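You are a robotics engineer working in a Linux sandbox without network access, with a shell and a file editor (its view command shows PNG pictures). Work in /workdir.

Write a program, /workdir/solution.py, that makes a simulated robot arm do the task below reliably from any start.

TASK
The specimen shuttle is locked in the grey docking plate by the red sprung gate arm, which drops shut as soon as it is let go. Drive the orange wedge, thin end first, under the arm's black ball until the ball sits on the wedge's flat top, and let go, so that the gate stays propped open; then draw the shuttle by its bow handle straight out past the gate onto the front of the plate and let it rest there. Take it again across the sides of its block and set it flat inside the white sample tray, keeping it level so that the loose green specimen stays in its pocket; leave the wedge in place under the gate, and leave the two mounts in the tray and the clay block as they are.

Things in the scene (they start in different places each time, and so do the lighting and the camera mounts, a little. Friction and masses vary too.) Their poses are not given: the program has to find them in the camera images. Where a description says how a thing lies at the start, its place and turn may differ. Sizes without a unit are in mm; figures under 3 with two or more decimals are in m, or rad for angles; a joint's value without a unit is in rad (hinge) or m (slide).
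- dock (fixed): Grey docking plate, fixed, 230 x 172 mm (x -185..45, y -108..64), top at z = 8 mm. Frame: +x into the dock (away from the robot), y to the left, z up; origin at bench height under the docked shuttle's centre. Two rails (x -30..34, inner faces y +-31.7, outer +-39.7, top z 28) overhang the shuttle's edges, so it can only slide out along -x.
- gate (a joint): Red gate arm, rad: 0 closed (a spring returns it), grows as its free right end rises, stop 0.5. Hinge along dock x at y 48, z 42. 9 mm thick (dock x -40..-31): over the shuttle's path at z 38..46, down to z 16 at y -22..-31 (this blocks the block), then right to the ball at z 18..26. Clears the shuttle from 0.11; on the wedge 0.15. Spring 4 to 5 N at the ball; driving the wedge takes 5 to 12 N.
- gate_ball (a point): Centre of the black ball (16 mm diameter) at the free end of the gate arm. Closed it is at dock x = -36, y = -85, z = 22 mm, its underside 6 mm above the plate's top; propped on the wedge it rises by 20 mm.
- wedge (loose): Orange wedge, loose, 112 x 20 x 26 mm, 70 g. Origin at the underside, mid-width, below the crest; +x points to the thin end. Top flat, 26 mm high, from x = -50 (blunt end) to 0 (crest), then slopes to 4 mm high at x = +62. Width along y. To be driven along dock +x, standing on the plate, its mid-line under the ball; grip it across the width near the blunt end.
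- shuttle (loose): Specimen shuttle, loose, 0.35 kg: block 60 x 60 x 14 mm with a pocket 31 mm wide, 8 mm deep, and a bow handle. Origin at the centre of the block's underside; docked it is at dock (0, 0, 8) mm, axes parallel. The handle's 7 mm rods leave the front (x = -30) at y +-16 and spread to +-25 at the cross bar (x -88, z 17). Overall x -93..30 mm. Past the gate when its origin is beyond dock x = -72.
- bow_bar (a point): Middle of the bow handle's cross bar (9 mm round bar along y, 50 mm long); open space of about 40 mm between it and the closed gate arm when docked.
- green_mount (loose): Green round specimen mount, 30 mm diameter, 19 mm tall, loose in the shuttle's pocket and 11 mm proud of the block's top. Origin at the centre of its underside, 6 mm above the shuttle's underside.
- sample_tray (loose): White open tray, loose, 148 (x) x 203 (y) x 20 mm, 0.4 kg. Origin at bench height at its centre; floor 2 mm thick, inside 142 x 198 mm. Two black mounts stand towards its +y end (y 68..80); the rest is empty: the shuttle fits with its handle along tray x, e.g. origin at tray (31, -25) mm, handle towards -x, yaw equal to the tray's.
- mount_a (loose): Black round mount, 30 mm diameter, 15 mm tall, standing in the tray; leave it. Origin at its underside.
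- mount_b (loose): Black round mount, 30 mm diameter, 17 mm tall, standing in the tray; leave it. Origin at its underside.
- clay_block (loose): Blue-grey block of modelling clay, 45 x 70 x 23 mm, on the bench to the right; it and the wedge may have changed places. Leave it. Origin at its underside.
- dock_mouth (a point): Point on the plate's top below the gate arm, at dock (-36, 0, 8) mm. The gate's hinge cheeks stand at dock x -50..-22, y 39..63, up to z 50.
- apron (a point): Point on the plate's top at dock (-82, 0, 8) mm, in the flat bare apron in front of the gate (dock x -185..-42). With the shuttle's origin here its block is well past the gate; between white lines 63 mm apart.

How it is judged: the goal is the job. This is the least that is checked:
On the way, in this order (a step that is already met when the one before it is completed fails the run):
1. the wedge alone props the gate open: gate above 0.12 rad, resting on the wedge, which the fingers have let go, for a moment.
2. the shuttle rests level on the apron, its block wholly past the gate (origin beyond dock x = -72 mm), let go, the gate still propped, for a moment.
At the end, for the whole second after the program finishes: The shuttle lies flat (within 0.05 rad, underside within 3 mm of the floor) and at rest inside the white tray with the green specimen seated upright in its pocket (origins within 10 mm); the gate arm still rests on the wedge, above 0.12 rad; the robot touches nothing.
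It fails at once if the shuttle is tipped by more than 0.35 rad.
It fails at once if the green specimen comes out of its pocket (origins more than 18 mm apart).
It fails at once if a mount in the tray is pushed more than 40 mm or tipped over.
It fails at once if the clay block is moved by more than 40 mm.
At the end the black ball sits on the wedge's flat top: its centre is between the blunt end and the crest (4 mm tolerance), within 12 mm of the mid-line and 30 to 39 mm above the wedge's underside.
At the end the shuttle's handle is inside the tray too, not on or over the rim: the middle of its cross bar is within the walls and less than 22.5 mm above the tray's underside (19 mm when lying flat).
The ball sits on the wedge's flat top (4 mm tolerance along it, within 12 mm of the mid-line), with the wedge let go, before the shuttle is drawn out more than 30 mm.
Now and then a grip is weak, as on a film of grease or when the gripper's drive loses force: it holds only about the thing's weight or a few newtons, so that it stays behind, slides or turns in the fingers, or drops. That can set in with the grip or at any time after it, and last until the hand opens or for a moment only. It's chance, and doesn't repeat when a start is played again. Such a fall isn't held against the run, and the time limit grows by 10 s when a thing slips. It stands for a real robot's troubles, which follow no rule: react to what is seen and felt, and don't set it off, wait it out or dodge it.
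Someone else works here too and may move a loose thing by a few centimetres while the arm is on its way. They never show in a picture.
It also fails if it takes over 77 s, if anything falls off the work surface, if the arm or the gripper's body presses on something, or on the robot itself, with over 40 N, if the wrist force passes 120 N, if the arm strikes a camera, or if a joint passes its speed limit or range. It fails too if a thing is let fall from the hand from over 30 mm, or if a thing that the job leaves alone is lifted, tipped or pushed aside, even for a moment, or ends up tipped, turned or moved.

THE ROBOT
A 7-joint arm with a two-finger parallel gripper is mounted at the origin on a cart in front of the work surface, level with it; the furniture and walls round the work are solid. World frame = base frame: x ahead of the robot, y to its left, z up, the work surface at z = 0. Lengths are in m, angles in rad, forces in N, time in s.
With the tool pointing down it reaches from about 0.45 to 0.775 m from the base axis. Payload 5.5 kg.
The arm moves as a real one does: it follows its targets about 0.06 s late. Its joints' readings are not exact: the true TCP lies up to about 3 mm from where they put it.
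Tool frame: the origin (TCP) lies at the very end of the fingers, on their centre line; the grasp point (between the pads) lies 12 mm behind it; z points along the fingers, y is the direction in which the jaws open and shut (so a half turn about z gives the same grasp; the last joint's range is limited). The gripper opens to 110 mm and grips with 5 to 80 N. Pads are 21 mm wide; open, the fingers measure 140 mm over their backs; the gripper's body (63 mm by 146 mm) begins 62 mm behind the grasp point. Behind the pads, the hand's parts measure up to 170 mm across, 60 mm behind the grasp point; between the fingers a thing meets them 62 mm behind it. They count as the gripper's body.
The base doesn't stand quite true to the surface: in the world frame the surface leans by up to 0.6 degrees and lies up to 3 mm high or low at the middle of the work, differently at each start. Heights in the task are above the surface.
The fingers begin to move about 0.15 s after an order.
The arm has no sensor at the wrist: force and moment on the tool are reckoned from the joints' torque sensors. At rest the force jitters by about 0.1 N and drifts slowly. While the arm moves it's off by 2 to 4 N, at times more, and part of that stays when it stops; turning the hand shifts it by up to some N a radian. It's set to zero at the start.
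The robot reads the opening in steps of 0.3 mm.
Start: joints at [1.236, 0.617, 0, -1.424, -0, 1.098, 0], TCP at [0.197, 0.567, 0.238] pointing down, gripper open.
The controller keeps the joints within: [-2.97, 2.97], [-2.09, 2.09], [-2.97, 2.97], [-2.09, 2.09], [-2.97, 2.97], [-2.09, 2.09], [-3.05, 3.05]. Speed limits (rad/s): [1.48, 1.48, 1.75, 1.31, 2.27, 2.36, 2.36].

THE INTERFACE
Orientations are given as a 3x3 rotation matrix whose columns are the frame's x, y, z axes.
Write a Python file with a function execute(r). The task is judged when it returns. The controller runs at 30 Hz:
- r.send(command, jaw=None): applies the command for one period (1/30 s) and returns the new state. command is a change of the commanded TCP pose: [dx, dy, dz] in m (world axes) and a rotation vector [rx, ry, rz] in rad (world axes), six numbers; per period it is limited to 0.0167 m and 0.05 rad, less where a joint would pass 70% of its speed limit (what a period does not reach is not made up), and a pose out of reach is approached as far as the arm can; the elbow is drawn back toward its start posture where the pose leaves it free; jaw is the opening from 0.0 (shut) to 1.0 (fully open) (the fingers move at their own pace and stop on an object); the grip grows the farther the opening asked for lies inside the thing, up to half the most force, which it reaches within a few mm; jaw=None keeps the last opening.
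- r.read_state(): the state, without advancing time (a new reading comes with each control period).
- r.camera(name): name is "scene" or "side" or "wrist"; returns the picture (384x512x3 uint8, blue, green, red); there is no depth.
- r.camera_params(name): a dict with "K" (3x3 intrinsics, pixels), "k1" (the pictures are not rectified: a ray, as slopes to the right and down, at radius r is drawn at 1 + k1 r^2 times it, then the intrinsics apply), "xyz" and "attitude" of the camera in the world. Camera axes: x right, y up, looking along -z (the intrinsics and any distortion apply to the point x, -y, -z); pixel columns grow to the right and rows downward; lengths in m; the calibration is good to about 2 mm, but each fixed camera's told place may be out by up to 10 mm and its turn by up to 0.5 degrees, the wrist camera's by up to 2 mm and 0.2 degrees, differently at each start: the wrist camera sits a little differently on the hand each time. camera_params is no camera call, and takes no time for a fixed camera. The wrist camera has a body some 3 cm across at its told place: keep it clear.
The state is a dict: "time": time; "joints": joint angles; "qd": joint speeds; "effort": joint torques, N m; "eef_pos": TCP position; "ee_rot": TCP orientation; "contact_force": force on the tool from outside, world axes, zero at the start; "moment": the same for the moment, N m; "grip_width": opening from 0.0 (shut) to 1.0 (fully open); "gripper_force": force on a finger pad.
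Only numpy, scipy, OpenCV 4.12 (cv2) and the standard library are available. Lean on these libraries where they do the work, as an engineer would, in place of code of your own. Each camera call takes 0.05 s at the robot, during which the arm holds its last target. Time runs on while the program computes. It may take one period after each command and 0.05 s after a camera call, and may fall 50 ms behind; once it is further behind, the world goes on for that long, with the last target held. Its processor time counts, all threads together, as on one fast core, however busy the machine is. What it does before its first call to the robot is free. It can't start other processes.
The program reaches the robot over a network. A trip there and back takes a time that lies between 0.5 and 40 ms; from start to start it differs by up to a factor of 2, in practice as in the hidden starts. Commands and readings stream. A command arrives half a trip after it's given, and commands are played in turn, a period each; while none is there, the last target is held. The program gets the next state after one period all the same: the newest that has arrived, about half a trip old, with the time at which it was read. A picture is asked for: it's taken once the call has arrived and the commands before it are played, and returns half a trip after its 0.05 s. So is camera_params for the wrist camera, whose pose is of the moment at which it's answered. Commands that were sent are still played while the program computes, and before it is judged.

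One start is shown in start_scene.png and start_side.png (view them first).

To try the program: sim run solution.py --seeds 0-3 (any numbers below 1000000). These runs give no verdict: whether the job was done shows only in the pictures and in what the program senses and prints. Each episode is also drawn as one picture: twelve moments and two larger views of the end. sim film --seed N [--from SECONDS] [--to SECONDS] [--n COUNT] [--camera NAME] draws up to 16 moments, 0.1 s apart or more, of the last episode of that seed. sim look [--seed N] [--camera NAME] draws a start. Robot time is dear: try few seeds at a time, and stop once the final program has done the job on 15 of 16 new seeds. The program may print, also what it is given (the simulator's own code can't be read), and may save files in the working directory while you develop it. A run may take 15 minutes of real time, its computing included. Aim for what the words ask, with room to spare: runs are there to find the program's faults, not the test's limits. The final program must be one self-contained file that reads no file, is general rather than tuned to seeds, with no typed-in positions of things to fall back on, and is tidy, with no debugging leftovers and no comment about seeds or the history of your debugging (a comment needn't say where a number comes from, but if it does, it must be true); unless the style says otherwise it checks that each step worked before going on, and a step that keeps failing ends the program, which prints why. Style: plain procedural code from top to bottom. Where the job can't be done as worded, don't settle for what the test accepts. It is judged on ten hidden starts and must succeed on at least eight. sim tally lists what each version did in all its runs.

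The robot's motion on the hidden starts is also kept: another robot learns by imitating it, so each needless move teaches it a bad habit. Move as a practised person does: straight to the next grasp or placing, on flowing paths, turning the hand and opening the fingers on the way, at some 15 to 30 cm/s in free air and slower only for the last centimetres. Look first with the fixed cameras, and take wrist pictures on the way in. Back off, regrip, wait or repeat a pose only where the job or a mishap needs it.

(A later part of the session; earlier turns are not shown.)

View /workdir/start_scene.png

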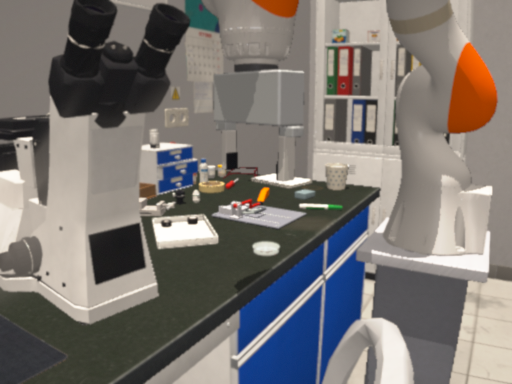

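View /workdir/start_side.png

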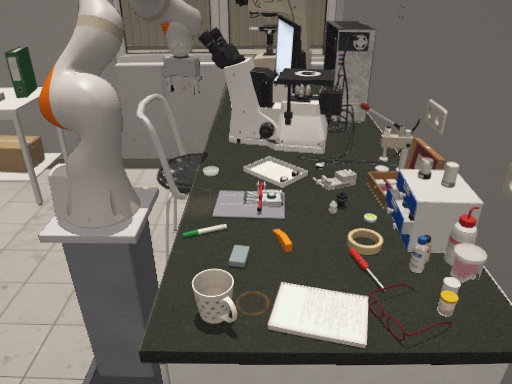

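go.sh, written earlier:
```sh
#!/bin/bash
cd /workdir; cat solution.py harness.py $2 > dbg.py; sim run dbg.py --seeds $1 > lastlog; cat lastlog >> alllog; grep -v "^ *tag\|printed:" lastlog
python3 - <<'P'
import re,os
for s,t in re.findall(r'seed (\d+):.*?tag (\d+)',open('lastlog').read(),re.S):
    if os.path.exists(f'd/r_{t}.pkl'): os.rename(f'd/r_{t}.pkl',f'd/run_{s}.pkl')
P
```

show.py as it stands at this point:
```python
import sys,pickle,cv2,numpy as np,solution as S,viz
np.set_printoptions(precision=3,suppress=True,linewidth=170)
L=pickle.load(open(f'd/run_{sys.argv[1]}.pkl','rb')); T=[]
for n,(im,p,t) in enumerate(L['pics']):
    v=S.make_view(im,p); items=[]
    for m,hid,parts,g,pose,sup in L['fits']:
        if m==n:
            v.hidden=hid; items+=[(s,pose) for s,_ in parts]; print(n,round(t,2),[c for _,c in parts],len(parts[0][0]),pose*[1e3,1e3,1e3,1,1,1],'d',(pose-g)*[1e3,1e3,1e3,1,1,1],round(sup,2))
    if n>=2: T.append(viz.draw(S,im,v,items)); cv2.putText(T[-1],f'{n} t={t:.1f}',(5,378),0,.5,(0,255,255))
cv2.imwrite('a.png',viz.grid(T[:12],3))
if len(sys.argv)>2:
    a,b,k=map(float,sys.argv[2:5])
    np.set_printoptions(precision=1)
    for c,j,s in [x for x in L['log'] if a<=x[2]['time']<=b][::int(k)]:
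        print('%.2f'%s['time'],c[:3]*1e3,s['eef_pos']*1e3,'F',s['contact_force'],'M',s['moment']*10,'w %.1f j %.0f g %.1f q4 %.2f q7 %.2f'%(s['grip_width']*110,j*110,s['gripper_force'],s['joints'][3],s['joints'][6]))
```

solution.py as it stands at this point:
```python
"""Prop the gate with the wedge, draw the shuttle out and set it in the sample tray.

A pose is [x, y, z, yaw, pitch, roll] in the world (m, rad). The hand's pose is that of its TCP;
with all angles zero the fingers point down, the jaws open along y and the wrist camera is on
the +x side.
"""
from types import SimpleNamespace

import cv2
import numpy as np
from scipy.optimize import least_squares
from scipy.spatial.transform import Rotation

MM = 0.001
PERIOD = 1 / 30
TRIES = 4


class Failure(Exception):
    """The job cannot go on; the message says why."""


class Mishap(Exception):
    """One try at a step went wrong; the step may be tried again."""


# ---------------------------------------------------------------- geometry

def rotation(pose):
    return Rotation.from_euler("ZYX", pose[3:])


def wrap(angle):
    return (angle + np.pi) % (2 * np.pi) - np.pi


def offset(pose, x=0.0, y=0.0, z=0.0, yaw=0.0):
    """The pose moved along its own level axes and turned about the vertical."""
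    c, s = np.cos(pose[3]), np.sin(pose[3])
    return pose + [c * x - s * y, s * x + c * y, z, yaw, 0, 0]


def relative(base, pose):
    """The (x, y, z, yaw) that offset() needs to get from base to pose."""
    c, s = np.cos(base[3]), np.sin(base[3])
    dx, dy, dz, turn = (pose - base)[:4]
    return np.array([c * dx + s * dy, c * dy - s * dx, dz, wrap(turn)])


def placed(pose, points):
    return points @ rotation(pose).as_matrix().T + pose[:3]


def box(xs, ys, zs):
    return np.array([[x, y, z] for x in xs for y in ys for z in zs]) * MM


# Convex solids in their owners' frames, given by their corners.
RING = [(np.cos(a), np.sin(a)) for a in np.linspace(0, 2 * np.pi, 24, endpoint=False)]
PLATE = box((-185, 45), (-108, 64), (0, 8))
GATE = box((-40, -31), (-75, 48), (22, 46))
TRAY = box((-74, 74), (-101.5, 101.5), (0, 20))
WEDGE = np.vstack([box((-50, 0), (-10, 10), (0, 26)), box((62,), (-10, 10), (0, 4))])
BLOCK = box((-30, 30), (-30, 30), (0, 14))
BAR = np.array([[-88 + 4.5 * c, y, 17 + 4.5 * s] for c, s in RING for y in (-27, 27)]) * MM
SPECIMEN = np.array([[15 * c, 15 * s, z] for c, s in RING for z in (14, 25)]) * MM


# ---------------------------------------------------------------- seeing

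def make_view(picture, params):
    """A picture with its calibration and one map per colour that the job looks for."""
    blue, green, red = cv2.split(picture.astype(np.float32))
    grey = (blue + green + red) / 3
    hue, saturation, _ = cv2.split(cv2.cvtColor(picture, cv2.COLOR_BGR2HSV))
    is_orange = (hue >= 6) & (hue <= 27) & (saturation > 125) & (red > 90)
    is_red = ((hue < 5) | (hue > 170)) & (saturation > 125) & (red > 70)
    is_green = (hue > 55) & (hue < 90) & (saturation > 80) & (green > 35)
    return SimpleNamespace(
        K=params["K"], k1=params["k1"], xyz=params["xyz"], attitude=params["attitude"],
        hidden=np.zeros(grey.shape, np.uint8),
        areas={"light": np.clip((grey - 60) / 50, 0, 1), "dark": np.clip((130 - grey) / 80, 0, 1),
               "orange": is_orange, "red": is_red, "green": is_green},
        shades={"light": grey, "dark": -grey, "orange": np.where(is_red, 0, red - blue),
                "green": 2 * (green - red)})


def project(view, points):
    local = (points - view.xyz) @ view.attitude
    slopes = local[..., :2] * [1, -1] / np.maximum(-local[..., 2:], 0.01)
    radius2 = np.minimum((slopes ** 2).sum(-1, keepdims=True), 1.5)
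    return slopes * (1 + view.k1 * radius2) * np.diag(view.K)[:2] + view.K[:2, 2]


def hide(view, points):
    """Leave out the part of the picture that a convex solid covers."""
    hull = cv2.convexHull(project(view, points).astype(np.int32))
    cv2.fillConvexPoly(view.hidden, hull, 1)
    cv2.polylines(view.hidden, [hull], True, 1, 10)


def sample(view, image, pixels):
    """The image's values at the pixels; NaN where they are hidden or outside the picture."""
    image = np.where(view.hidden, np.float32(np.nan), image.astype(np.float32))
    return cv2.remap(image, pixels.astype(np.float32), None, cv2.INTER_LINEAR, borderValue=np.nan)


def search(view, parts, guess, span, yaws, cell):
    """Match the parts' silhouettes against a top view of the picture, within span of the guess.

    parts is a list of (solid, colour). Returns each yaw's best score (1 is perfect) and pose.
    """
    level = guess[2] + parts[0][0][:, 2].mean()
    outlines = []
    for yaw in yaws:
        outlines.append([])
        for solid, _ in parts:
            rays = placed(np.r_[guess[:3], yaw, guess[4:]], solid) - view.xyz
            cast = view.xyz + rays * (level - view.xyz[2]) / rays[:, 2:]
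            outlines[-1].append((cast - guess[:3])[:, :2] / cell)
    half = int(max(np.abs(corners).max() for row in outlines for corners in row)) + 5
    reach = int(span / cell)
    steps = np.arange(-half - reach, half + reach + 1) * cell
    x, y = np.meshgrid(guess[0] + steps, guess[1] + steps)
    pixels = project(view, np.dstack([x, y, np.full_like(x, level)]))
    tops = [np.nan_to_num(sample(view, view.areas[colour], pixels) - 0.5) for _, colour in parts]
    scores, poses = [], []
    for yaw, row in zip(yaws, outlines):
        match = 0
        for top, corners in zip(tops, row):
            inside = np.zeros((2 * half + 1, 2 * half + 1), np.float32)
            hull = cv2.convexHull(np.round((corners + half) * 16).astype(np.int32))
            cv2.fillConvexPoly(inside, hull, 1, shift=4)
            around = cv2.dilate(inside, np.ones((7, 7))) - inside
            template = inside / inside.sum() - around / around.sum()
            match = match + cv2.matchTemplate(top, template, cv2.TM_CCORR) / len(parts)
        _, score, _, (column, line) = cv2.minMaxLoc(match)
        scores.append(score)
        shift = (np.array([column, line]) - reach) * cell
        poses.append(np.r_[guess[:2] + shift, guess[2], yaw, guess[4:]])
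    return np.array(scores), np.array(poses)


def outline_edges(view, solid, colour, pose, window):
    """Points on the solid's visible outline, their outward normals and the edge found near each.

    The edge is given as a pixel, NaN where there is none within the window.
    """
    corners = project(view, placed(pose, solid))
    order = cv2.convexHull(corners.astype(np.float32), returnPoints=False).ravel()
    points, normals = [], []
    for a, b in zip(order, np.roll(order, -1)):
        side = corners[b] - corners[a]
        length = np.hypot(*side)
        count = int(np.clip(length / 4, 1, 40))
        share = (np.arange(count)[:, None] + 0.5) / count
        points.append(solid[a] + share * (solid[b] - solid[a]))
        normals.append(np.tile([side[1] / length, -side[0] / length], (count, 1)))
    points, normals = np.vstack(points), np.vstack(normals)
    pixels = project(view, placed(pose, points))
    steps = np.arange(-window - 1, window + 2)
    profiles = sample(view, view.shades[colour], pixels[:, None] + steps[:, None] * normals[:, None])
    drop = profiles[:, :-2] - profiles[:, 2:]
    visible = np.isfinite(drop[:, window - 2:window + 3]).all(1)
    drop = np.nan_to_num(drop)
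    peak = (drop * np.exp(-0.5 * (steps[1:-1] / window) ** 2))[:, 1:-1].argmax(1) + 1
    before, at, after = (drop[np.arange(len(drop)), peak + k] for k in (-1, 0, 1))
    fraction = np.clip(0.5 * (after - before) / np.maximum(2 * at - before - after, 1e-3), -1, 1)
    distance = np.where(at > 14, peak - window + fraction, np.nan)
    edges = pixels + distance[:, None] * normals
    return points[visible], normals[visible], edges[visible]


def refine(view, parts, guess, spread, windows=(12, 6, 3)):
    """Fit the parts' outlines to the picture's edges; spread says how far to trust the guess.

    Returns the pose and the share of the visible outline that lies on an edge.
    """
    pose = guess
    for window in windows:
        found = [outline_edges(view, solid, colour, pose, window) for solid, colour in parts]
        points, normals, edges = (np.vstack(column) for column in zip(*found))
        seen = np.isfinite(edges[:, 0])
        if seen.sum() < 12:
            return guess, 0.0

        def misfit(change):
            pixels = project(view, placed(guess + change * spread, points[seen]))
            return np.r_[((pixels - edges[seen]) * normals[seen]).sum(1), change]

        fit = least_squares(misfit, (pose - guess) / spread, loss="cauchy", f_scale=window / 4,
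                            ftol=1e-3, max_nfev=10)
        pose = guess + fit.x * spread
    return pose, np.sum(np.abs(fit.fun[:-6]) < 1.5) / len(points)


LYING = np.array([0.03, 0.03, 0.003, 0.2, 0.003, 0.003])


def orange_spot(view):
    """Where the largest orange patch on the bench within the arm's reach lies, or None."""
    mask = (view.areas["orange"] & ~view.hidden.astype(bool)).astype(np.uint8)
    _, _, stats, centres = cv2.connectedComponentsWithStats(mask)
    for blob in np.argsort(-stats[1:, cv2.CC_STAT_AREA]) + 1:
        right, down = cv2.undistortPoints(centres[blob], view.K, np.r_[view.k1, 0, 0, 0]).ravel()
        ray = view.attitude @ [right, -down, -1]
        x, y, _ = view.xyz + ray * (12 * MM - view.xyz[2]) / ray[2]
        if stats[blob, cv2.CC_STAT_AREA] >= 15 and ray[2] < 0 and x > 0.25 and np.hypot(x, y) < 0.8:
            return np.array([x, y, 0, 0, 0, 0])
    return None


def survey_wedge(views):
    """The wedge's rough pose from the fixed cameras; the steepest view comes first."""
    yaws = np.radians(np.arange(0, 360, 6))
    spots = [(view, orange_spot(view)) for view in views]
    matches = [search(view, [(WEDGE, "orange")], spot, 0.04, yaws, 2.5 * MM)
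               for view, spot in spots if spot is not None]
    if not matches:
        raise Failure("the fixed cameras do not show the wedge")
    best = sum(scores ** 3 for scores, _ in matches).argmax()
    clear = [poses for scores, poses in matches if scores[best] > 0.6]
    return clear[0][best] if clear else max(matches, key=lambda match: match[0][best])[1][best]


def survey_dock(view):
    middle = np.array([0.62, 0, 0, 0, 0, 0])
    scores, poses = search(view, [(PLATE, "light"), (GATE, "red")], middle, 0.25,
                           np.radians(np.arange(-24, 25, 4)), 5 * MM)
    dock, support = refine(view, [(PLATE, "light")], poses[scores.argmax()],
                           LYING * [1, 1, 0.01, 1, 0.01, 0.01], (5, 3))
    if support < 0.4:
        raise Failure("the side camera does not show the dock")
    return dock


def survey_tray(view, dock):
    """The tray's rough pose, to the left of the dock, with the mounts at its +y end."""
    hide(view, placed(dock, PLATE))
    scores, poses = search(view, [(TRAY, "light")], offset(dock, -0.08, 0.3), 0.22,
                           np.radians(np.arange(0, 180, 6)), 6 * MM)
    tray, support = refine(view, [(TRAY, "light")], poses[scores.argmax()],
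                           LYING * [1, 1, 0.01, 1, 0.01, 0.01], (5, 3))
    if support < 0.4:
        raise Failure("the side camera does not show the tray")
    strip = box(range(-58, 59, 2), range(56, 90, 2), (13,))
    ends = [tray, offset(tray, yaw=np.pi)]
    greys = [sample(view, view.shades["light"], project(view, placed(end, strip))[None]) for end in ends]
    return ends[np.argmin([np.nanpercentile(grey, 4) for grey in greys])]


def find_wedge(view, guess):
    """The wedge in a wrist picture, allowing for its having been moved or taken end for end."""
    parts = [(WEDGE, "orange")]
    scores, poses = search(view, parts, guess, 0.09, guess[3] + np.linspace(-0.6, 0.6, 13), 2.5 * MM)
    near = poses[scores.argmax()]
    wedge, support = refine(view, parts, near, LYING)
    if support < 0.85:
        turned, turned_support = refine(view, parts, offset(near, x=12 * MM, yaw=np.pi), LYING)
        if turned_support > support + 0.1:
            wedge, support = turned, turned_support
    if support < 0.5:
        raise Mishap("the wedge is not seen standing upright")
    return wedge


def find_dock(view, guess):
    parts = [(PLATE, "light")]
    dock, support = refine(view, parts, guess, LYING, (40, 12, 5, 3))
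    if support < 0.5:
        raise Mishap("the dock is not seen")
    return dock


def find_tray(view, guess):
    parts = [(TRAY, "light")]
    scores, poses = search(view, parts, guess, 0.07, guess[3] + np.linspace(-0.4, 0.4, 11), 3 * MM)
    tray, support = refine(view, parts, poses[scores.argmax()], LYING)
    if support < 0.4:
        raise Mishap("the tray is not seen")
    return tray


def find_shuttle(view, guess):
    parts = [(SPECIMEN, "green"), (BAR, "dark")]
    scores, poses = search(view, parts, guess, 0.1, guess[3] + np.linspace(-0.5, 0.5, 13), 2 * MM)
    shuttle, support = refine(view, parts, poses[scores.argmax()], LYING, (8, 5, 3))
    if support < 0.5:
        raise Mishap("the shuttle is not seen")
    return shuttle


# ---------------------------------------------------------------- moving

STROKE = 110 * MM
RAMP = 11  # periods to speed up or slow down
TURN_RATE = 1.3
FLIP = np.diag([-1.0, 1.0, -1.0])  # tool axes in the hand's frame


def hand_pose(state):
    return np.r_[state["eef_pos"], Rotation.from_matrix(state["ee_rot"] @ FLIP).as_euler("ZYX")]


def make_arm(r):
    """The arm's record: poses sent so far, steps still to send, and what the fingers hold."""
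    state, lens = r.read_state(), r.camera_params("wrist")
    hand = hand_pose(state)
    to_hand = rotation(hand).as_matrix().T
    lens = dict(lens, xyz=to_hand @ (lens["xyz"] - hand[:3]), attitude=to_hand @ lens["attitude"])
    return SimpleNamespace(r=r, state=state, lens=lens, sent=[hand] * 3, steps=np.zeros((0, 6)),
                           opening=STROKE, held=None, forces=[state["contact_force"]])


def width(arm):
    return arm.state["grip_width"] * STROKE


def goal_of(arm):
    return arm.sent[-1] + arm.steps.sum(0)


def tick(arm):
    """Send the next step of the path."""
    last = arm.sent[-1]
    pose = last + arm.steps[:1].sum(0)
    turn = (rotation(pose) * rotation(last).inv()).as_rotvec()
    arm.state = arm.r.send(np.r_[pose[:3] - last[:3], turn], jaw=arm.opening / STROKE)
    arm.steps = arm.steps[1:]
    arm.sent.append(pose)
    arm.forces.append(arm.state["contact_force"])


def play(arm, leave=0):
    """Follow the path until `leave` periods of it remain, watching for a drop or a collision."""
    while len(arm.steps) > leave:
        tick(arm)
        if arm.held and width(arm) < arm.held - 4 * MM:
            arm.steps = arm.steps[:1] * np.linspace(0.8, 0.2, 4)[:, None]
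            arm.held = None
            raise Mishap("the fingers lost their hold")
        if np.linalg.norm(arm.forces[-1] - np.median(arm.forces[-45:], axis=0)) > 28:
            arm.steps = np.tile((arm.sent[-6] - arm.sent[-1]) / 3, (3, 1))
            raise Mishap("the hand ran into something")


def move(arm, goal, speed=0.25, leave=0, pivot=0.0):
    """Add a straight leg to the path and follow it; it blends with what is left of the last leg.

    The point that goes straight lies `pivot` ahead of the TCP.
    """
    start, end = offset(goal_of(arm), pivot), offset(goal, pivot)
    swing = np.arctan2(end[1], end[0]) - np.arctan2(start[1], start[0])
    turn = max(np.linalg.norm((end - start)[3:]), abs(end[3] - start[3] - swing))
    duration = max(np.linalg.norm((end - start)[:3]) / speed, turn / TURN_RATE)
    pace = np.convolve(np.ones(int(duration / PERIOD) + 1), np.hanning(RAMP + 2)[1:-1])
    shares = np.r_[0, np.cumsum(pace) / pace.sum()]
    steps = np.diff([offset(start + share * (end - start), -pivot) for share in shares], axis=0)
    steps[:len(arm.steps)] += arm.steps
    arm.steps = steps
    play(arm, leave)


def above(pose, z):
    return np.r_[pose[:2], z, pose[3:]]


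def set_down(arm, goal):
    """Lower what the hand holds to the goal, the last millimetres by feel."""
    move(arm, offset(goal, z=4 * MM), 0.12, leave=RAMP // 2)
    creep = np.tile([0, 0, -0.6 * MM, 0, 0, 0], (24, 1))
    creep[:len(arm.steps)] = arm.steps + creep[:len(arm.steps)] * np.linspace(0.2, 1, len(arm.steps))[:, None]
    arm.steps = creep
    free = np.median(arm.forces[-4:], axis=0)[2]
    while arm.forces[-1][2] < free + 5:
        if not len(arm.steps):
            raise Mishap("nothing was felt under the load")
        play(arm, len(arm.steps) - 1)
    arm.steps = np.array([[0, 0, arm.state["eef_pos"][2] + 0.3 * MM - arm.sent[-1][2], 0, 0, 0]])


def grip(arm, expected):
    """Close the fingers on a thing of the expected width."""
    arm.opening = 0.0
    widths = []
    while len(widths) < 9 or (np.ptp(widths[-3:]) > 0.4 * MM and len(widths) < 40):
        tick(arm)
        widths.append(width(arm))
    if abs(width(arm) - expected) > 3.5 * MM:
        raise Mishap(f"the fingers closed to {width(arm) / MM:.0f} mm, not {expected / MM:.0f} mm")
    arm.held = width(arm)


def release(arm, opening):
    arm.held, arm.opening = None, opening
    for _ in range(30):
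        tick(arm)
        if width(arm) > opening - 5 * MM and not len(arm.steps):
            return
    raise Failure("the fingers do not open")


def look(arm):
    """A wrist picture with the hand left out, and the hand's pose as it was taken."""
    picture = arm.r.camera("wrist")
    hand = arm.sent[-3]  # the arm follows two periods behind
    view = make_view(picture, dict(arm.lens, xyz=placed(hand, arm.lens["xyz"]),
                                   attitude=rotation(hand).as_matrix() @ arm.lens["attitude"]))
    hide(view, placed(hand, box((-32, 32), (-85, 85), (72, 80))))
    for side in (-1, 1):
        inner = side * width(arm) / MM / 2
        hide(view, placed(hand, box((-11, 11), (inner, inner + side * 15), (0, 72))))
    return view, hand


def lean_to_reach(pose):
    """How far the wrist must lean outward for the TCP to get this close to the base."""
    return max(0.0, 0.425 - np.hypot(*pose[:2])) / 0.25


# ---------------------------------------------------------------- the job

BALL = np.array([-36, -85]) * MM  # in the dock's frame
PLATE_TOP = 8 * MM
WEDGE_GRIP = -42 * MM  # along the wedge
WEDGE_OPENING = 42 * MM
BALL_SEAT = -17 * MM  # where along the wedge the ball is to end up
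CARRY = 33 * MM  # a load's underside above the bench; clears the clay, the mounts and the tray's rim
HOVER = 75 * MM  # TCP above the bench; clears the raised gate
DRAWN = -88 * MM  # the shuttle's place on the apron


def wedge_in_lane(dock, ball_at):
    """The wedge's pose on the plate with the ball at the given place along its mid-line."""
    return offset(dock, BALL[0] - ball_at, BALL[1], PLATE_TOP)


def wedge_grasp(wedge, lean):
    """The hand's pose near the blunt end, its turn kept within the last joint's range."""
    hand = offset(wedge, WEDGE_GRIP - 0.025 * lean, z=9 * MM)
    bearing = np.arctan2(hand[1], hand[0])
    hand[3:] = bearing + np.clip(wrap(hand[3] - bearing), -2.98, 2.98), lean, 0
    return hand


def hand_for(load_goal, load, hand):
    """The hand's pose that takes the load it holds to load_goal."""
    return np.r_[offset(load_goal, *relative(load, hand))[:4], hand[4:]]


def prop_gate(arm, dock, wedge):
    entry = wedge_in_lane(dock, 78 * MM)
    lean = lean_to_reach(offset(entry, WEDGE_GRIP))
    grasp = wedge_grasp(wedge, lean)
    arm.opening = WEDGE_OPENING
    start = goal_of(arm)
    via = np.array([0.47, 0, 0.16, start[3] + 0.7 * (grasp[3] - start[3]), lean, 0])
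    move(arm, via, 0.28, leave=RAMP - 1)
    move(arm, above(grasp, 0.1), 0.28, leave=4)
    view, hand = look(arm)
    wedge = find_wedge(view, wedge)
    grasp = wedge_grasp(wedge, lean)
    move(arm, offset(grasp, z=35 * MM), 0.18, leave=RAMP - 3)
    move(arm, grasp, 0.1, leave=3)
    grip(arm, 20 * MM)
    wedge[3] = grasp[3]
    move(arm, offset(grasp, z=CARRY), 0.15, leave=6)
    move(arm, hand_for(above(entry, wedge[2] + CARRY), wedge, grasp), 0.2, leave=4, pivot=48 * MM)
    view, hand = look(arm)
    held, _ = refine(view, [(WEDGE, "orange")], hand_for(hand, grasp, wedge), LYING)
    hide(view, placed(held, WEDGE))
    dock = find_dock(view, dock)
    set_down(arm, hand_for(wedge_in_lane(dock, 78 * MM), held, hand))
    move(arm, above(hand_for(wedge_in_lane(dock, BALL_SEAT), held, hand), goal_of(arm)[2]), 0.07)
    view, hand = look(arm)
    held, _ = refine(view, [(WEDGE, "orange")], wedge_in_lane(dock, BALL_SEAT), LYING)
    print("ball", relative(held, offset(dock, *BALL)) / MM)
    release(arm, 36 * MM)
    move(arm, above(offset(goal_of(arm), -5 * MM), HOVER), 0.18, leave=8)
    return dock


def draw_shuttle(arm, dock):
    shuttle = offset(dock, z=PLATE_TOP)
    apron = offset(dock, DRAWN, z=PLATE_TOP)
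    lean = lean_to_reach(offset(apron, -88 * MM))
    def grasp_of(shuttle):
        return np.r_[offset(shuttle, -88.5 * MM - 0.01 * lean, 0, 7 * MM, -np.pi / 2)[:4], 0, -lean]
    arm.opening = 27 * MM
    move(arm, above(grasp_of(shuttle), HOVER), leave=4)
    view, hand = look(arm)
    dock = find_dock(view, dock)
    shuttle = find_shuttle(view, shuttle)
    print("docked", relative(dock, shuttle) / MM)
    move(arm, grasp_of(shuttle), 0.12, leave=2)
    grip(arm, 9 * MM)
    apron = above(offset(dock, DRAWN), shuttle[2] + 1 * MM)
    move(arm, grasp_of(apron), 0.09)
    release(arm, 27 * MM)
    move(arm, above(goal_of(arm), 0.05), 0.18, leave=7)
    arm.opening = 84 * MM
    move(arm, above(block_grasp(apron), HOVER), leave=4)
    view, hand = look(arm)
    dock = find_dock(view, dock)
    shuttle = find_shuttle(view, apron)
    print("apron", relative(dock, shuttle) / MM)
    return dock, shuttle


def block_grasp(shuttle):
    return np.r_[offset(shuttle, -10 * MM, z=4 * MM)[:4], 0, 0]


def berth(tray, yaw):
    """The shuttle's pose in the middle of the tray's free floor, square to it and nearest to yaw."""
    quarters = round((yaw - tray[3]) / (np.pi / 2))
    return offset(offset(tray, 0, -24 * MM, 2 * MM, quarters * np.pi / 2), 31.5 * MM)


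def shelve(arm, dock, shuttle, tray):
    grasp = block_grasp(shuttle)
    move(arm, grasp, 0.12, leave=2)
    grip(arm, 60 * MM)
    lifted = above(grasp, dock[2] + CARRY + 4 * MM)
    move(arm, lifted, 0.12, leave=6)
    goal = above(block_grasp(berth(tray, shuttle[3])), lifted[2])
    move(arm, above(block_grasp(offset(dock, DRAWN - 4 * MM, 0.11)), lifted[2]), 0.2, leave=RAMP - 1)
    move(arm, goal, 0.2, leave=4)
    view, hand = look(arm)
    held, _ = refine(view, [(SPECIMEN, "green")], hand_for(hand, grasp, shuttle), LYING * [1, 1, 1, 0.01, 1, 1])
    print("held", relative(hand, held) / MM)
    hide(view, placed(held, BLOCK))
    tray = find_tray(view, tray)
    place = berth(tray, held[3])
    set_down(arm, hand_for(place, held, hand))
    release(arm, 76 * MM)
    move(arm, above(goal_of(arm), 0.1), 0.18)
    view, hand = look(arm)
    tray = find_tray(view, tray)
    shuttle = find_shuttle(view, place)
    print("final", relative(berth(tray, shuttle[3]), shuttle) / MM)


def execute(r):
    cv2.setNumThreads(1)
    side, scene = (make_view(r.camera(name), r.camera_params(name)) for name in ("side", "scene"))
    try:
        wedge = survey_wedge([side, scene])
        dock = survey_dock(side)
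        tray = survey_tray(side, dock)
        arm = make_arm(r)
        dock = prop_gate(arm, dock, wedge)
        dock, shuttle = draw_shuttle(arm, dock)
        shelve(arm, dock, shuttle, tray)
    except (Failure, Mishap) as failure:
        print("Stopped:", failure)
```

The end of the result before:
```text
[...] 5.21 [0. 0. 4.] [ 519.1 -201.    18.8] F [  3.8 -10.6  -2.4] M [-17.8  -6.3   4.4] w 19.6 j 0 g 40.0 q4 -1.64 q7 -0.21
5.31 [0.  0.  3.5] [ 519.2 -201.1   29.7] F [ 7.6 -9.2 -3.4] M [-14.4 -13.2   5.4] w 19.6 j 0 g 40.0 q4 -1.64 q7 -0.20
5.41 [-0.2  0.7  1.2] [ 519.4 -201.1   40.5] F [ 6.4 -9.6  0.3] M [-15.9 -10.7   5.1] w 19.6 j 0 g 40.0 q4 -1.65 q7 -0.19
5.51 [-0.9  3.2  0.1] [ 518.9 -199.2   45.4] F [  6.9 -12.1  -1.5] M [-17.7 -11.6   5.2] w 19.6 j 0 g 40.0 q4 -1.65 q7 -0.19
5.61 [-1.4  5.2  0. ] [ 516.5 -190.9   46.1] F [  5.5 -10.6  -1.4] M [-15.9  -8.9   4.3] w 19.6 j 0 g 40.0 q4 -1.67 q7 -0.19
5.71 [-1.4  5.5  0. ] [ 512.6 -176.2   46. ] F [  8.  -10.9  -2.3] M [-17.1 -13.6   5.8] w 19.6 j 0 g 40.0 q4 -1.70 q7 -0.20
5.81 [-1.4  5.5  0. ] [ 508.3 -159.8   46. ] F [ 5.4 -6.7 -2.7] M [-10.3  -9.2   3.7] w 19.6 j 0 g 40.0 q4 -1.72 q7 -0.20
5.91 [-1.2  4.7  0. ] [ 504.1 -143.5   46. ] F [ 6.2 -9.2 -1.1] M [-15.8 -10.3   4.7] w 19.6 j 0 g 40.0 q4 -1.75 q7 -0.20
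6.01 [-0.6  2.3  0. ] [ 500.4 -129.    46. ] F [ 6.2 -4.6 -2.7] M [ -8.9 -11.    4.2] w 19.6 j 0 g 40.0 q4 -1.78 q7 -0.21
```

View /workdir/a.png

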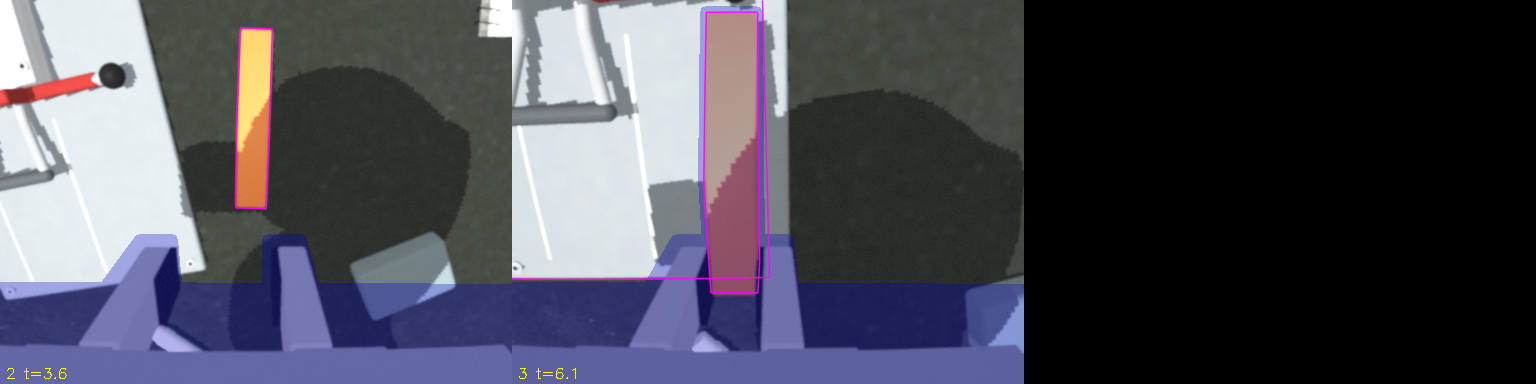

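```bash
cd /workdir; python3 - <<'E'
s=open('part_b.py').read()
s=s.replace("(72, 80))))","(86, 90))))").replace("box((-11, 11), (inner, inner + side * 15), (0, 72))","box((-10, 10), (inner, inner + side * 15), (1, 72))")
s=s.replace('''    via = np.array([0.47, 0, 0.16, start[3] + 0.7 * (grasp[3] - start[3]), lean, 0])
    move(arm, via, 0.28, leave=RAMP - 1)
''','''    via = np.array([0.49, dock[1], 0.17, start[3] + 0.68 * (grasp[3] - start[3]), lean, 0])
    move(arm, via, 0.28, leave=6)
    view, hand = look(arm)
    scores, poses = search(view, [(PLATE, "light")], dock, 0.06, dock[3] + np.linspace(-0.06, 0.06, 3), 4 * MM)
    dock = find_dock(view, poses[scores.argmax()])
    entry = wedge_in_lane(dock, 78 * MM)
''')
s=s.replace("refine(view, parts, guess, LYING, (40, 12, 5, 3))","refine(view, parts, guess, LYING * [0.2, 0.2, 1, 0.15, 1, 1])")
open('part_b.py','w').write(s)
s=open('part_a.py').read()
s=s.replace("True, 1, 10)","True, 1, 8)")
open('part_a.py','w').write(s)
E
cat part_a.py part_b.py > solution.py; ./go.sh 0; python3 show.py 0 6 30 3
```

View /workdir/a.png

```text
seed 0: ran (8.22 s, 0.14 s of it while the program computed)
  peaks (forces smoothed over 0.04 s; joint_speed as a share of its limit): {'wrist_N': 89.64, 'joint_speed': 0.5}
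    Stopped: the hand ran into something
seed 0 drawn, picture: /workdir/pics/film_31_0.png
1 run
0 0.07 ['light'] 8 [662.686 -52.67   -0.     -0.115  -0.     -0.   ] d [-2.314 -2.67  -0.    -0.045 -0.    -0.   ] 1.0
0 0.07 ['light'] 8 [610.858 214.634  -0.      2.794  -0.     -0.   ] d [-0.628  2.129  0.    -0.034  0.    -0.   ] 1.0
2 2.98 ['light'] 8 [662.012 -60.564  -0.255  -0.106   0.001  -0.   ] d [-0.674  0.106 -0.255  0.008  0.001 -0.   ] 1.0
3 3.85 ['orange'] 12 [ 559.366 -214.485    4.31     5.963    0.       0.   ] d [-0.145  1.123  4.31  -0.006  0.     0.   ] 1.0
4 6.23 ['orange'] 12 [ 541.473 -143.578   34.019   -0.136   -0.       0.016] d [-0.373 -1.422 -3.291 -0.006 -0.     0.016] 0.99
4 6.23 ['light'] 8 [661.872 -64.007  -0.323  -0.111   0.001   0.   ] d [-0.14  -3.443 -0.068 -0.005 -0.     0.   ] 1.0
6.02 [-1.5  5.3  0. ] [ 506.6 -158.9   46.3] F [ 5.5 -7.  -2.3] M [-11.3  -9.5   4. ] w 19.6 j 0 g 40.0 q4 -1.73 q7 -0.23
6.12 [-0.9  3.3  0. ] [ 502.  -143.    46.3] F [ 5.8 -6.1 -3.1] M [-10.8 -10.6   4.3] w 19.6 j 0 g 40.0 q4 -1.76 q7 -0.23
6.30 [-0.2  0.7 -0.2] [ 498.6 -130.7   46.3] F [  7.3 -10.1  -2.6] M [-14.5 -12.2   4.6] w 19.6 j 0 g 40.0 q4 -1.78 q7 -0.24
6.40 [-0.  -0.1 -1.6] [ 498.  -128.9   45.7] F [ 7.4 -7.8 -0.9] M [-13.3 -12.8   4.9] w 19.6 j 0 g 40.0 q4 -1.78 q7 -0.24
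6.50 [-0.  -0.2 -3. ] [ 498.  -128.8   41.7] F [ 6.1 -8.2  0.5] M [-14.  -10.2   4.2] w 19.6 j 0 g 40.0 q4 -1.78 q7 -0.24
6.60 [-0.  -0.1 -2.2] [ 497.9 -129.4   33.5] F [ 6.1 -7.9 -1.2] M [-13.4 -10.3   4.2] w 19.6 j 0 g 40.0 q4 -1.78 q7 -0.24
6.70 [-0.  -0.  -0.9] [ 497.6 -129.8   26.4] F [ 6.7 -5.6 -2.9] M [ -8.9 -11.2   4. ] w 19.6 j 0 g 40.0 q4 -1.78 q7 -0.24
6.80 [ 0.   0.  -0.6] [ 497.6 -130.    23. ] F [ 4.6 -6.1 -2.4] M [-9.7 -7.9  3.2] w 19.6 j 0 g 40.0 q4 -1.78 q7 -0.23
6.90 [ 0.   0.  -0.6] [ 497.7 -130.    21.4] F [-7.3 -3.  49.9] M [-3.8 13.4  3.4] w 19.6 j 0 g 40.1 q4 -1.78 q7 -0.23
```

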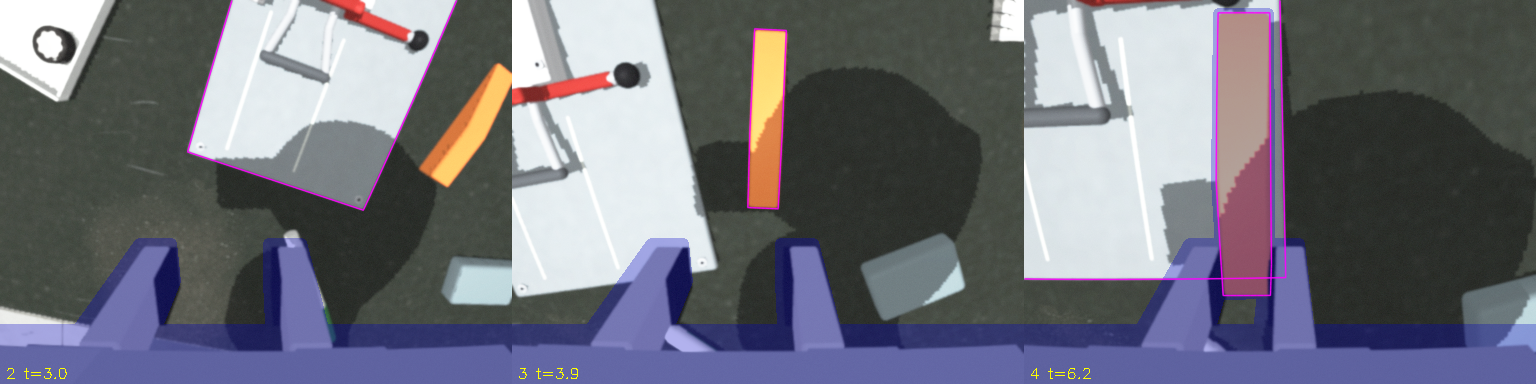

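```bash
cd /workdir; python3 show.py 0 6.7 30 1 | tail -8; python3 - <<'E'
s=open('part_a.py').read()
s=s.replace('''    Returns the pose and the share of the visible outline that lies on an edge.
    """
    pose = guess
''','''    Bright things look a little fatter than they are, so a seventh unknown widens the outline.
    Returns the pose and the share of the visible outline that lies on an edge.
    """
    pose, change = guess, np.zeros(7)
''')
s=s.replace('''guess + change * spread, points[seen]))
            return np.r_[((pixels - edges[seen]) * normals[seen]).sum(1), change]''','''guess + change[:6] * spread, points[seen]))
            return np.r_[((pixels - edges[seen]) * normals[seen]).sum(1) + change[6] * 0.5, change]''')
s=s.replace('''least_squares(misfit, (pose - guess) / spread, loss="cauchy", f_scale=window / 4,
                            ftol=1e-3, max_nfev=10)
        pose = guess + fit.x * spread''','''least_squares(misfit, change, loss="cauchy", f_scale=window / 4, ftol=1e-4, max_nfev=12)
        change = fit.x
        pose = guess + change[:6] * spread''').replace("fit.fun[:-6]","fit.fun[:-7]")
open('part_a.py','w').write(s)
E
cat part_a.py part_b.py > solution.py
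cat > refit.py <<'E'
import sys,pickle,cv2,numpy as np,solution as S
np.set_printoptions(precision=3,suppress=True,linewidth=170)
L=pickle.load(open(f'd/run_{sys.argv[1]}.pkl','rb'))
for m,hid,parts,g,pose,sup in L['fits'][2:]:
    v=S.make_view(*L['pics'][m][:2]); v.hidden=hid
    for sp in (1,3):
        p,s=S.refine(v,parts,g,S.LYING*[1,1,sp,1,1,1]); print(m,parts[0][1],p*[1e3,1e3,1e3,1,1,1],s)
E
python3 refit.py 0
```

```text
4 6.23 ['light'] 8 [661.872 -64.007  -0.323  -0.111   0.001   0.   ] d [-0.14  -3.443 -0.068 -0.005 -0.     0.   ] 1.0
6.70 [-0.  -0.  -0.9] [ 497.6 -129.8   26.4] F [ 6.7 -5.6 -2.9] M [ -8.9 -11.2   4. ] w 19.6 j 0 g 40.0 q4 -1.78 q7 -0.24
6.73 [-0.  -0.  -0.7] [ 497.6 -129.9   24.9] F [ 6.5 -6.3 -3. ] M [ -9.8 -11.1   4. ] w 19.6 j 0 g 40.0 q4 -1.78 q7 -0.24
6.77 [-0.  -0.  -0.6] [ 497.6 -130.    23.8] F [ 5.4 -6.4 -3. ] M [-10.   -9.3   3.6] w 19.6 j 0 g 40.0 q4 -1.78 q7 -0.23
6.80 [ 0.   0.  -0.6] [ 497.6 -130.    23. ] F [ 4.6 -6.1 -2.4] M [-9.7 -7.9  3.2] w 19.6 j 0 g 40.0 q4 -1.78 q7 -0.23
6.83 [ 0.   0.  -0.6] [ 497.6 -130.    22.4] F [ 5.1 -6.3 -2.7] M [-9.7 -8.8  3.4] w 19.6 j 0 g 40.0 q4 -1.78 q7 -0.23
6.87 [ 0.   0.  -0.6] [ 497.7 -130.    21.8] F [ 4.6 -5.4 -2.1] M [-8.2 -8.1  3. ] w 19.6 j 0 g 40.0 q4 -1.78 q7 -0.23
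6.90 [ 0.   0.  -0.6] [ 497.7 -130.    21.4] F [-7.3 -3.  49.9] M [-3.8 13.4  3.4] w 19.6 j 0 g 40.1 q4 -1.78 q7 -0.23
2 light [662.013 -60.568  -0.327  -0.106   0.001  -0.   ] 1.0
2 light [662.016 -60.577  -0.412  -0.106   0.001  -0.   ] 1.0
3 orange [ 559.109 -214.397    1.401    5.961   -0.      -0.   ] 1.0
3 orange [ 559.115 -214.403    1.525    5.961   -0.      -0.   ] 1.0
4 orange [ 541.5   -143.8     34.443   -0.133   -0.       0.001] 0.9907407407407407
4 orange [ 541.498 -143.797   34.428   -0.133   -0.       0.001] 0.9907407407407407
4 light [661.871 -64.024  -0.313  -0.111   0.001   0.   ] 1.0
4 light [661.534 -63.953  -0.858  -0.111   0.001   0.   ] 1.0
```

```bash
cd /workdir; cat > x1.py <<'E'
_grip=grip
def grip(arm,e):
    _grip(arm,e)
    for o in (14,16,17,18,18.5,19,19.3,19.6,0):
        arm.opening=o*MM
        for _ in range(9): tick(arm)
        print(o,width(arm)/MM,arm.state['gripper_force'])
def set_down(arm,goal):
    move(arm, offset(goal, z=4 * MM), 0.12)
    f0=arm.forces[-1][2]
    for i in range(40):
        arm.steps=np.array([[0,0,-.15*MM,0,0,0]]); tick(arm)
        print('%.2f %.2f %.1f'%(arm.sent[-1][2]/MM,arm.state['eef_pos'][2]/MM,arm.forces[-1][2]-f0))
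        if arm.forces[-1][2]>f0+5: break
    for i in range(20):
        arm.steps=np.array([[0,0,.1*MM*(i>9),0,0,0]]); tick(arm)
        print(' %.2f %.2f %.1f'%(arm.sent[-1][2]/MM,arm.state['eef_pos'][2]/MM,arm.forces[-1][2]-f0))
    global set_down,grip
    grip=_grip
    def set_down(arm,goal): move(arm,offset(goal,z=3*MM),.1)
E
sed -i 's/^    global set_down,grip//; s/^def set_down(arm,goal):$/def set_down(arm,goal):\n    global set_down,grip/' x1.py; ./go.sh 0 x1.py;  python3 show.py 0 10 40 4
```

View /workdir/a.png

```text
seed 0: ran (16.71 s, 0.2 s of it while the program computed)
  peaks (forces smoothed over 0.04 s; joint_speed as a share of its limit): {'wrist_N': 108.64, 'joint_speed': 0.5}
    14 19.608868778280545 39.9957008632191
    16 19.608868778280545 39.99558624069323
    17 19.608868778280545 39.99571555075818
    18 19.608868778280545 39.99553242319962
    18.5 19.608868778280545 39.99549422136624
    19 19.608868778280545 29.612988329026848
    19.3 19.90153846153846 19.84029168728739
    19.6 19.90153846153846 10.073252273004982
    0 19.608868778280545 39.9954931956745
    20.39 20.62 0.3
    20.24 20.47 0.9
    20.09 20.36 1.3
    19.94 20.25 1.3
    19.79 20.12 1.3
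    19.64 19.98 1.2
    19.49 19.84 1.3
    19.34 19.69 1.3
    19.19 19.54 1.4
    19.04 19.39 1.7
    18.89 19.24 1.8
    18.74 19.09 2.1
    18.59 18.94 2.6
    18.44 18.79 2.8
    18.29 18.65 10.5
     18.29 18.60 18.8
     18.29 18.57 23.2
     18.29 18.58 22.6
     18.29 18.59 21.9
     18.29 18.59 21.6
     18.29 18.59 21.4
     18.29 18.59 21.4
     18.29 18.59 21.3
     18.29 18.59 21.3
     18.29 18.59 21.4
     18.39 18.59 21.4
     18.49 18.60 19.6
     18.59 18.62 14.8
     18.69 18.66 9.1
     18.79 18.68 4.7
     18.89 18.72 2.5
     18.99 18.78 2.6
     19.09 18.86 2.5
     19.19 18.94 2.5
     19.29 19.04 2.5
    ball [-16.8   0.  -10.2  -1.7]
    docked [ 56.  -62.2  12.9  59.8]
    Stopped: the hand ran into something
seed 0 drawn, picture: /workdir/pics/film_32_0.png
1 run
0 0.07 ['light'] 8 [662.598 -53.331   0.     -0.115   0.     -0.   ] d [-2.402 -3.331  0.    -0.045  0.    -0.   ] 1.0
0 0.07 ['light'] 8 [611.131 214.86    0.      2.791   0.     -0.   ] d [-0.333 -2.995 -0.    -0.036  0.    -0.   ] 1.0
2 2.97 ['light'] 8 [662.017 -60.521  -0.306  -0.106   0.001  -0.   ] d [-0.581  0.81  -0.306  0.009  0.001 -0.   ] 1.0
3 3.84 ['orange'] 12 [ 559.109 -214.411    1.352    5.961   -0.      -0.   ] d [-0.402  1.197  1.352 -0.008 -0.    -0.   ] 1.0
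4 8.96 ['orange'] 12 [ 541.794 -143.784   34.404   -0.133   -0.001    0.001] d [-0.043 -1.65   0.051 -0.002 -0.001  0.001] 0.98
4 8.96 ['light'] 8 [661.789 -63.905  -0.404  -0.111   0.001   0.   ] d [-0.228 -3.384 -0.098 -0.005 -0.     0.   ] 1.0
5 12.44 ['orange'] 12 [ 633.353 -146.242    9.762   -0.109    0.       0.001] d [-0.152  0.04   2.166  0.002 -0.     0.001] 0.95
6 14.72 ['light'] 8 [664.451 -59.434  -1.124  -0.105   0.002   0.001] d [ 2.662  4.471 -0.72   0.006  0.001  0.001] 0.82
6 14.72 ['green', 'dark'] 48 [ 713.684 -127.157   11.824   -0.045    0.001    0.   ] d [-0.105 -3.252  4.228 -0.017  0.     0.   ] 0.71
10.03 [0. 0. 0.] [ 497.3 -129.6   18.6] F [ 1.7 -9.1 15.2] M [-14.6  -2.8   4.5] w 19.6 j 0 g 40.0 q4 -1.78 q7 -0.16
10.16 [0. 0. 0.] [ 497.3 -129.6   18.6] F [ 0.7 -8.6 18. ] M [-13.9  -0.7   4.5] w 19.6 j 0 g 40.0 q4 -1.78 q7 -0.16
10.29 [0. 0. 0.] [ 497.3 -129.6   18.6] F [ 0.7 -8.7 17.8] M [-13.9  -0.9   4.5] w 19.6 j 0 g 40.0 q4 -1.78 q7 -0.15
10.43 [0.  0.  0.1] [ 497.3 -129.6   18.6] F [ 2.4 -8.9 11.3] M [-14.6  -4.    4.5] w 19.6 j 0 g 40.0 q4 -1.78 q7 -0.15
10.56 [0.  0.  0.1] [ 497.3 -129.6   18.8] F [ 6.  -9.3 -1. ] M [-15.7 -10.4   4.3] w 19.6 j 0 g 40.0 q4 -1.78 q7 -0.15
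10.69 [ 0. -0.  0.] [ 497.3 -129.6   19.1] F [ 6.4 -9.3 -1. ] M [-15.6 -10.7   4.6] w 19.6 j 0 g 40.0 q4 -1.78 q7 -0.15
10.82 [ 1.  -0.1  0. ] [ 497.7 -129.6   19.3] F [ 5.6 -9.3 -0.4] M [-15.9  -9.6   4.4] w 19.6 j 0 g 40.0 q4 -1.78 q7 -0.15
10.96 [ 2.2 -0.2  0. ] [ 501.7 -130.1   19.3] F [ 5.7 -7.7 -2.3] M [-12.4 -10.2   4.2] w 19.6 j 0 g 40.0 q4 -1.76 q7 -0.15
11.09 [ 2.3 -0.3  0. ] [ 510.1 -131.    19.3] F [ 5.1 -8.4 -2.7] M [-13.3  -8.7   3.8] w 19.6 j 0 g 40.0 q4 -1.74 q7 -0.15
11.22 [ 2.3 -0.3  0. ] [ 519.1 -132.    19.2] F [-0.8 -7.6 -3.2] M [-11.7   2.9   3.5] w 19.6 j 0 g 40.0 q4 -1.71 q7 -0.15
11.36 [ 2.3 -0.3  0. ] [ 528.  -133.    19.1] F [-2.  -6.9 -3.2] M [-10.4   4.7   3. ] w 19.6 j 0 g 40.0 q4 -1.68 q7 -0.14
11.49 [ 2.3 -0.3  0. ] [ 537.2 -134.    19.1] F [-0.6 -6.6 -4. ] M [-9.9  2.3  3.5] w 19.6 j 0 g 40.0 q4 -1.65 q7 -0.14
11.62 [ 2.3 -0.3  0. ] [ 546.4 -135.    19.1] F [-0.5 -6.2 -2.6] M [-9.9  2.4  3.5] w 19.6 j 0 g 40.0 q4 -1.62 q7 -0.14
11.76 [ 2.3 -0.3  0. ] [ 555.6 -136.    19. ] F [ 0.3 -8.  -2.9] M [-13.3   1.3   4.1] w 19.6 j 0 g 40.0 q4 -1.59 q7 -0.14
11.89 [ 2.3 -0.3  0. ] [ 564.8 -137.1   19. ] F [ 2.3 -7.3 -5.2] M [-11.2  -2.4   4.8] w 19.6 j 0 g 40.0 q4 -1.56 q7 -0.13
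12.03 [ 2.3 -0.3  0. ] [ 574.2 -138.1   19. ] F [ 3.4 -9.2 -6.6] M [-14.4  -5.8   4.5] w 19.6 j 0 g 40.0 q4 -1.52 q7 -0.13
12.16 [ 1.7 -0.2  0. ] [ 583.4 -139.1   19.1] F [ 6.3 -7.1 -6.1] M [-11.4  -9.5   4.2] w 19.6 j 0 g 40.0 q4 -1.49 q7 -0.13
12.29 [ 0.3 -0.   0. ] [ 589.8 -139.8   19. ] F [ 3.1 -5.9 -6.2] M [-9.3 -3.5  3.2] w 19.6 j 0 g 40.0 q4 -1.47 q7 -0.13
12.51 [0. 0. 0.] [ 591.4 -140.    19. ] F [ 3.  -5.8 -5.5] M [-9.6 -4.1  3.1] w 19.6 j 36 g 40.0 q4 -1.46 q7 -0.13
12.64 [0. 0. 0.] [ 591.5 -140.1   19.1] F [ 4.6 -5.8 -0. ] M [-9.8 -7.9  3.1] w 22.5 j 36 g 0.0 q4 -1.46 q7 -0.13
12.78 [-0.   0.   0.3] [ 591.8 -140.1   19.3] F [ 4.9 -5.9 -0.5] M [-9.7 -8.6  3.2] w 35.1 j 36 g 0.0 q4 -1.46 q7 -0.13
12.91 [-0.3  0.   3.2] [ 591.4 -140.    21.3] F [ 5.2 -7.1 -2.1] M [-11.9  -8.8   3.6] w 36.0 j 36 g 0.0 q4 -1.46 q7 -0.13
13.04 [-0.5  0.1  5.5] [ 590.2 -139.9   34.2] F [ 7.2 -8.3 -2.5] M [-13.4 -12.4   4.7] w 36.0 j 36 g 0.0 q4 -1.47 q7 -0.13
13.18 [-0.4  0.2  4.1] [ 588.5 -139.7   55.5] F [ 5.5 -6.9  0.2] M [-11.4  -9.4   3.7] w 36.0 j 27 g 0.0 q4 -1.48 q7 -0.13
13.31 [-0.3  1.3  0.8] [ 587.2 -138.9   71.4] F [  4.6 -10.2   0.3] M [-15.7  -8.    4. ] w 33.4 j 27 g 0.0 q4 -1.49 q7 -0.11
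13.44 [-0.3  2.1  0. ] [ 586.  -133.9   75.1] F [ 3.4 -7.3 -0.9] M [-11.4  -6.3   3.2] w 27.5 j 27 g 0.0 q4 -1.50 q7 -0.03
13.57 [-0.3  2.1  0. ] [ 584.7 -125.6   75. ] F [  6.5 -11.5  -0.9] M [-19.3 -11.2   5.8] w 26.9 j 27 g 0.0 q4 -1.51 q7 0.11
13.71 [-0.3  2.1  0. ] [ 583.4 -117.    75. ] F [  6.3 -12.1  -1.8] M [-20.  -11.7   6.3] w 26.9 j 27 g 0.0 q4 -1.52 q7 0.25
13.84 [-0.3  2.1  0. ] [ 582.1 -108.4   75. ] F [  4.3 -12.8  -0.1] M [-21.5  -7.6   6.3] w 26.9 j 27 g 0.0 q4 -1.53 q7 0.40
13.97 [-0.3  2.1  0. ] [580.8 -99.9  75. ] F [  2.  -13.    1.2] M [-22.4  -3.5   6.2] w 26.9 j 27 g 0.0 q4 -1.54 q7 0.55
14.11 [-0.3  2.1  0. ] [579.5 -91.3  75. ] F [  2.5 -14.4  -0.3] M [-24.5  -4.5   7. ] w 26.9 j 27 g 0.0 q4 -1.55 q7 0.70
14.24 [-0.3  2.1  0. ] [578.2 -82.8  75. ] F [  1.1 -15.9  -0.2] M [-27.   -2.    7.6] w 26.9 j 27 g 0.0 q4 -1.56 q7 0.85
14.38 [-0.3  2.1  0. ] [576.9 -74.2  75. ] F [  1.  -16.7  -0.5] M [-28.2  -2.    7.9] w 26.9 j 27 g 0.0 q4 -1.57 q7 1.00
14.51 [-0.3  2.   0. ] [575.6 -65.7  75. ] F [ -0.7 -17.2   0.3] M [-29.4   1.2   8.3] w 26.9 j 27 g 0.0 q4 -1.57 q7 1.15
14.64 [-0.1  0.9  0. ] [574.4 -57.9  75. ] F [ -1.3 -16.9  -2.6] M [-29.9   0.8   8.1] w 26.9 j 27 g 0.0 q4 -1.58 q7 1.29
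14.92 [ 0.5 -0.7 -0.6] [574.  -54.6  74.9] F [ -1.7 -16.5  -1.8] M [-29.2   1.8   7.8] w 26.9 j 27 g 0.0 q4 -1.58 q7 1.36
15.05 [ 1.7 -2.3 -1.9] [576.4 -57.3  72.4] F [ -3.3 -16.3   0.8] M [-28.8   4.8   8.1] w 26.9 j 27 g 0.0 q4 -1.57 q7 1.37
15.18 [ 2.  -2.7 -2.2] [582.9 -66.2  65.1] F [ -2.8 -16.5   0. ] M [-28.4   4.7   7.9] w 26.9 j 27 g 0.0 q4 -1.55 q7 1.36
15.32 [ 2.  -2.7 -2.2] [590.8 -76.9  56.5] F [ -1.8 -17.   -0.6] M [-29.1   2.8   8. ] w 26.9 j 27 g 0.0 q4 -1.51 q7 1.34
```

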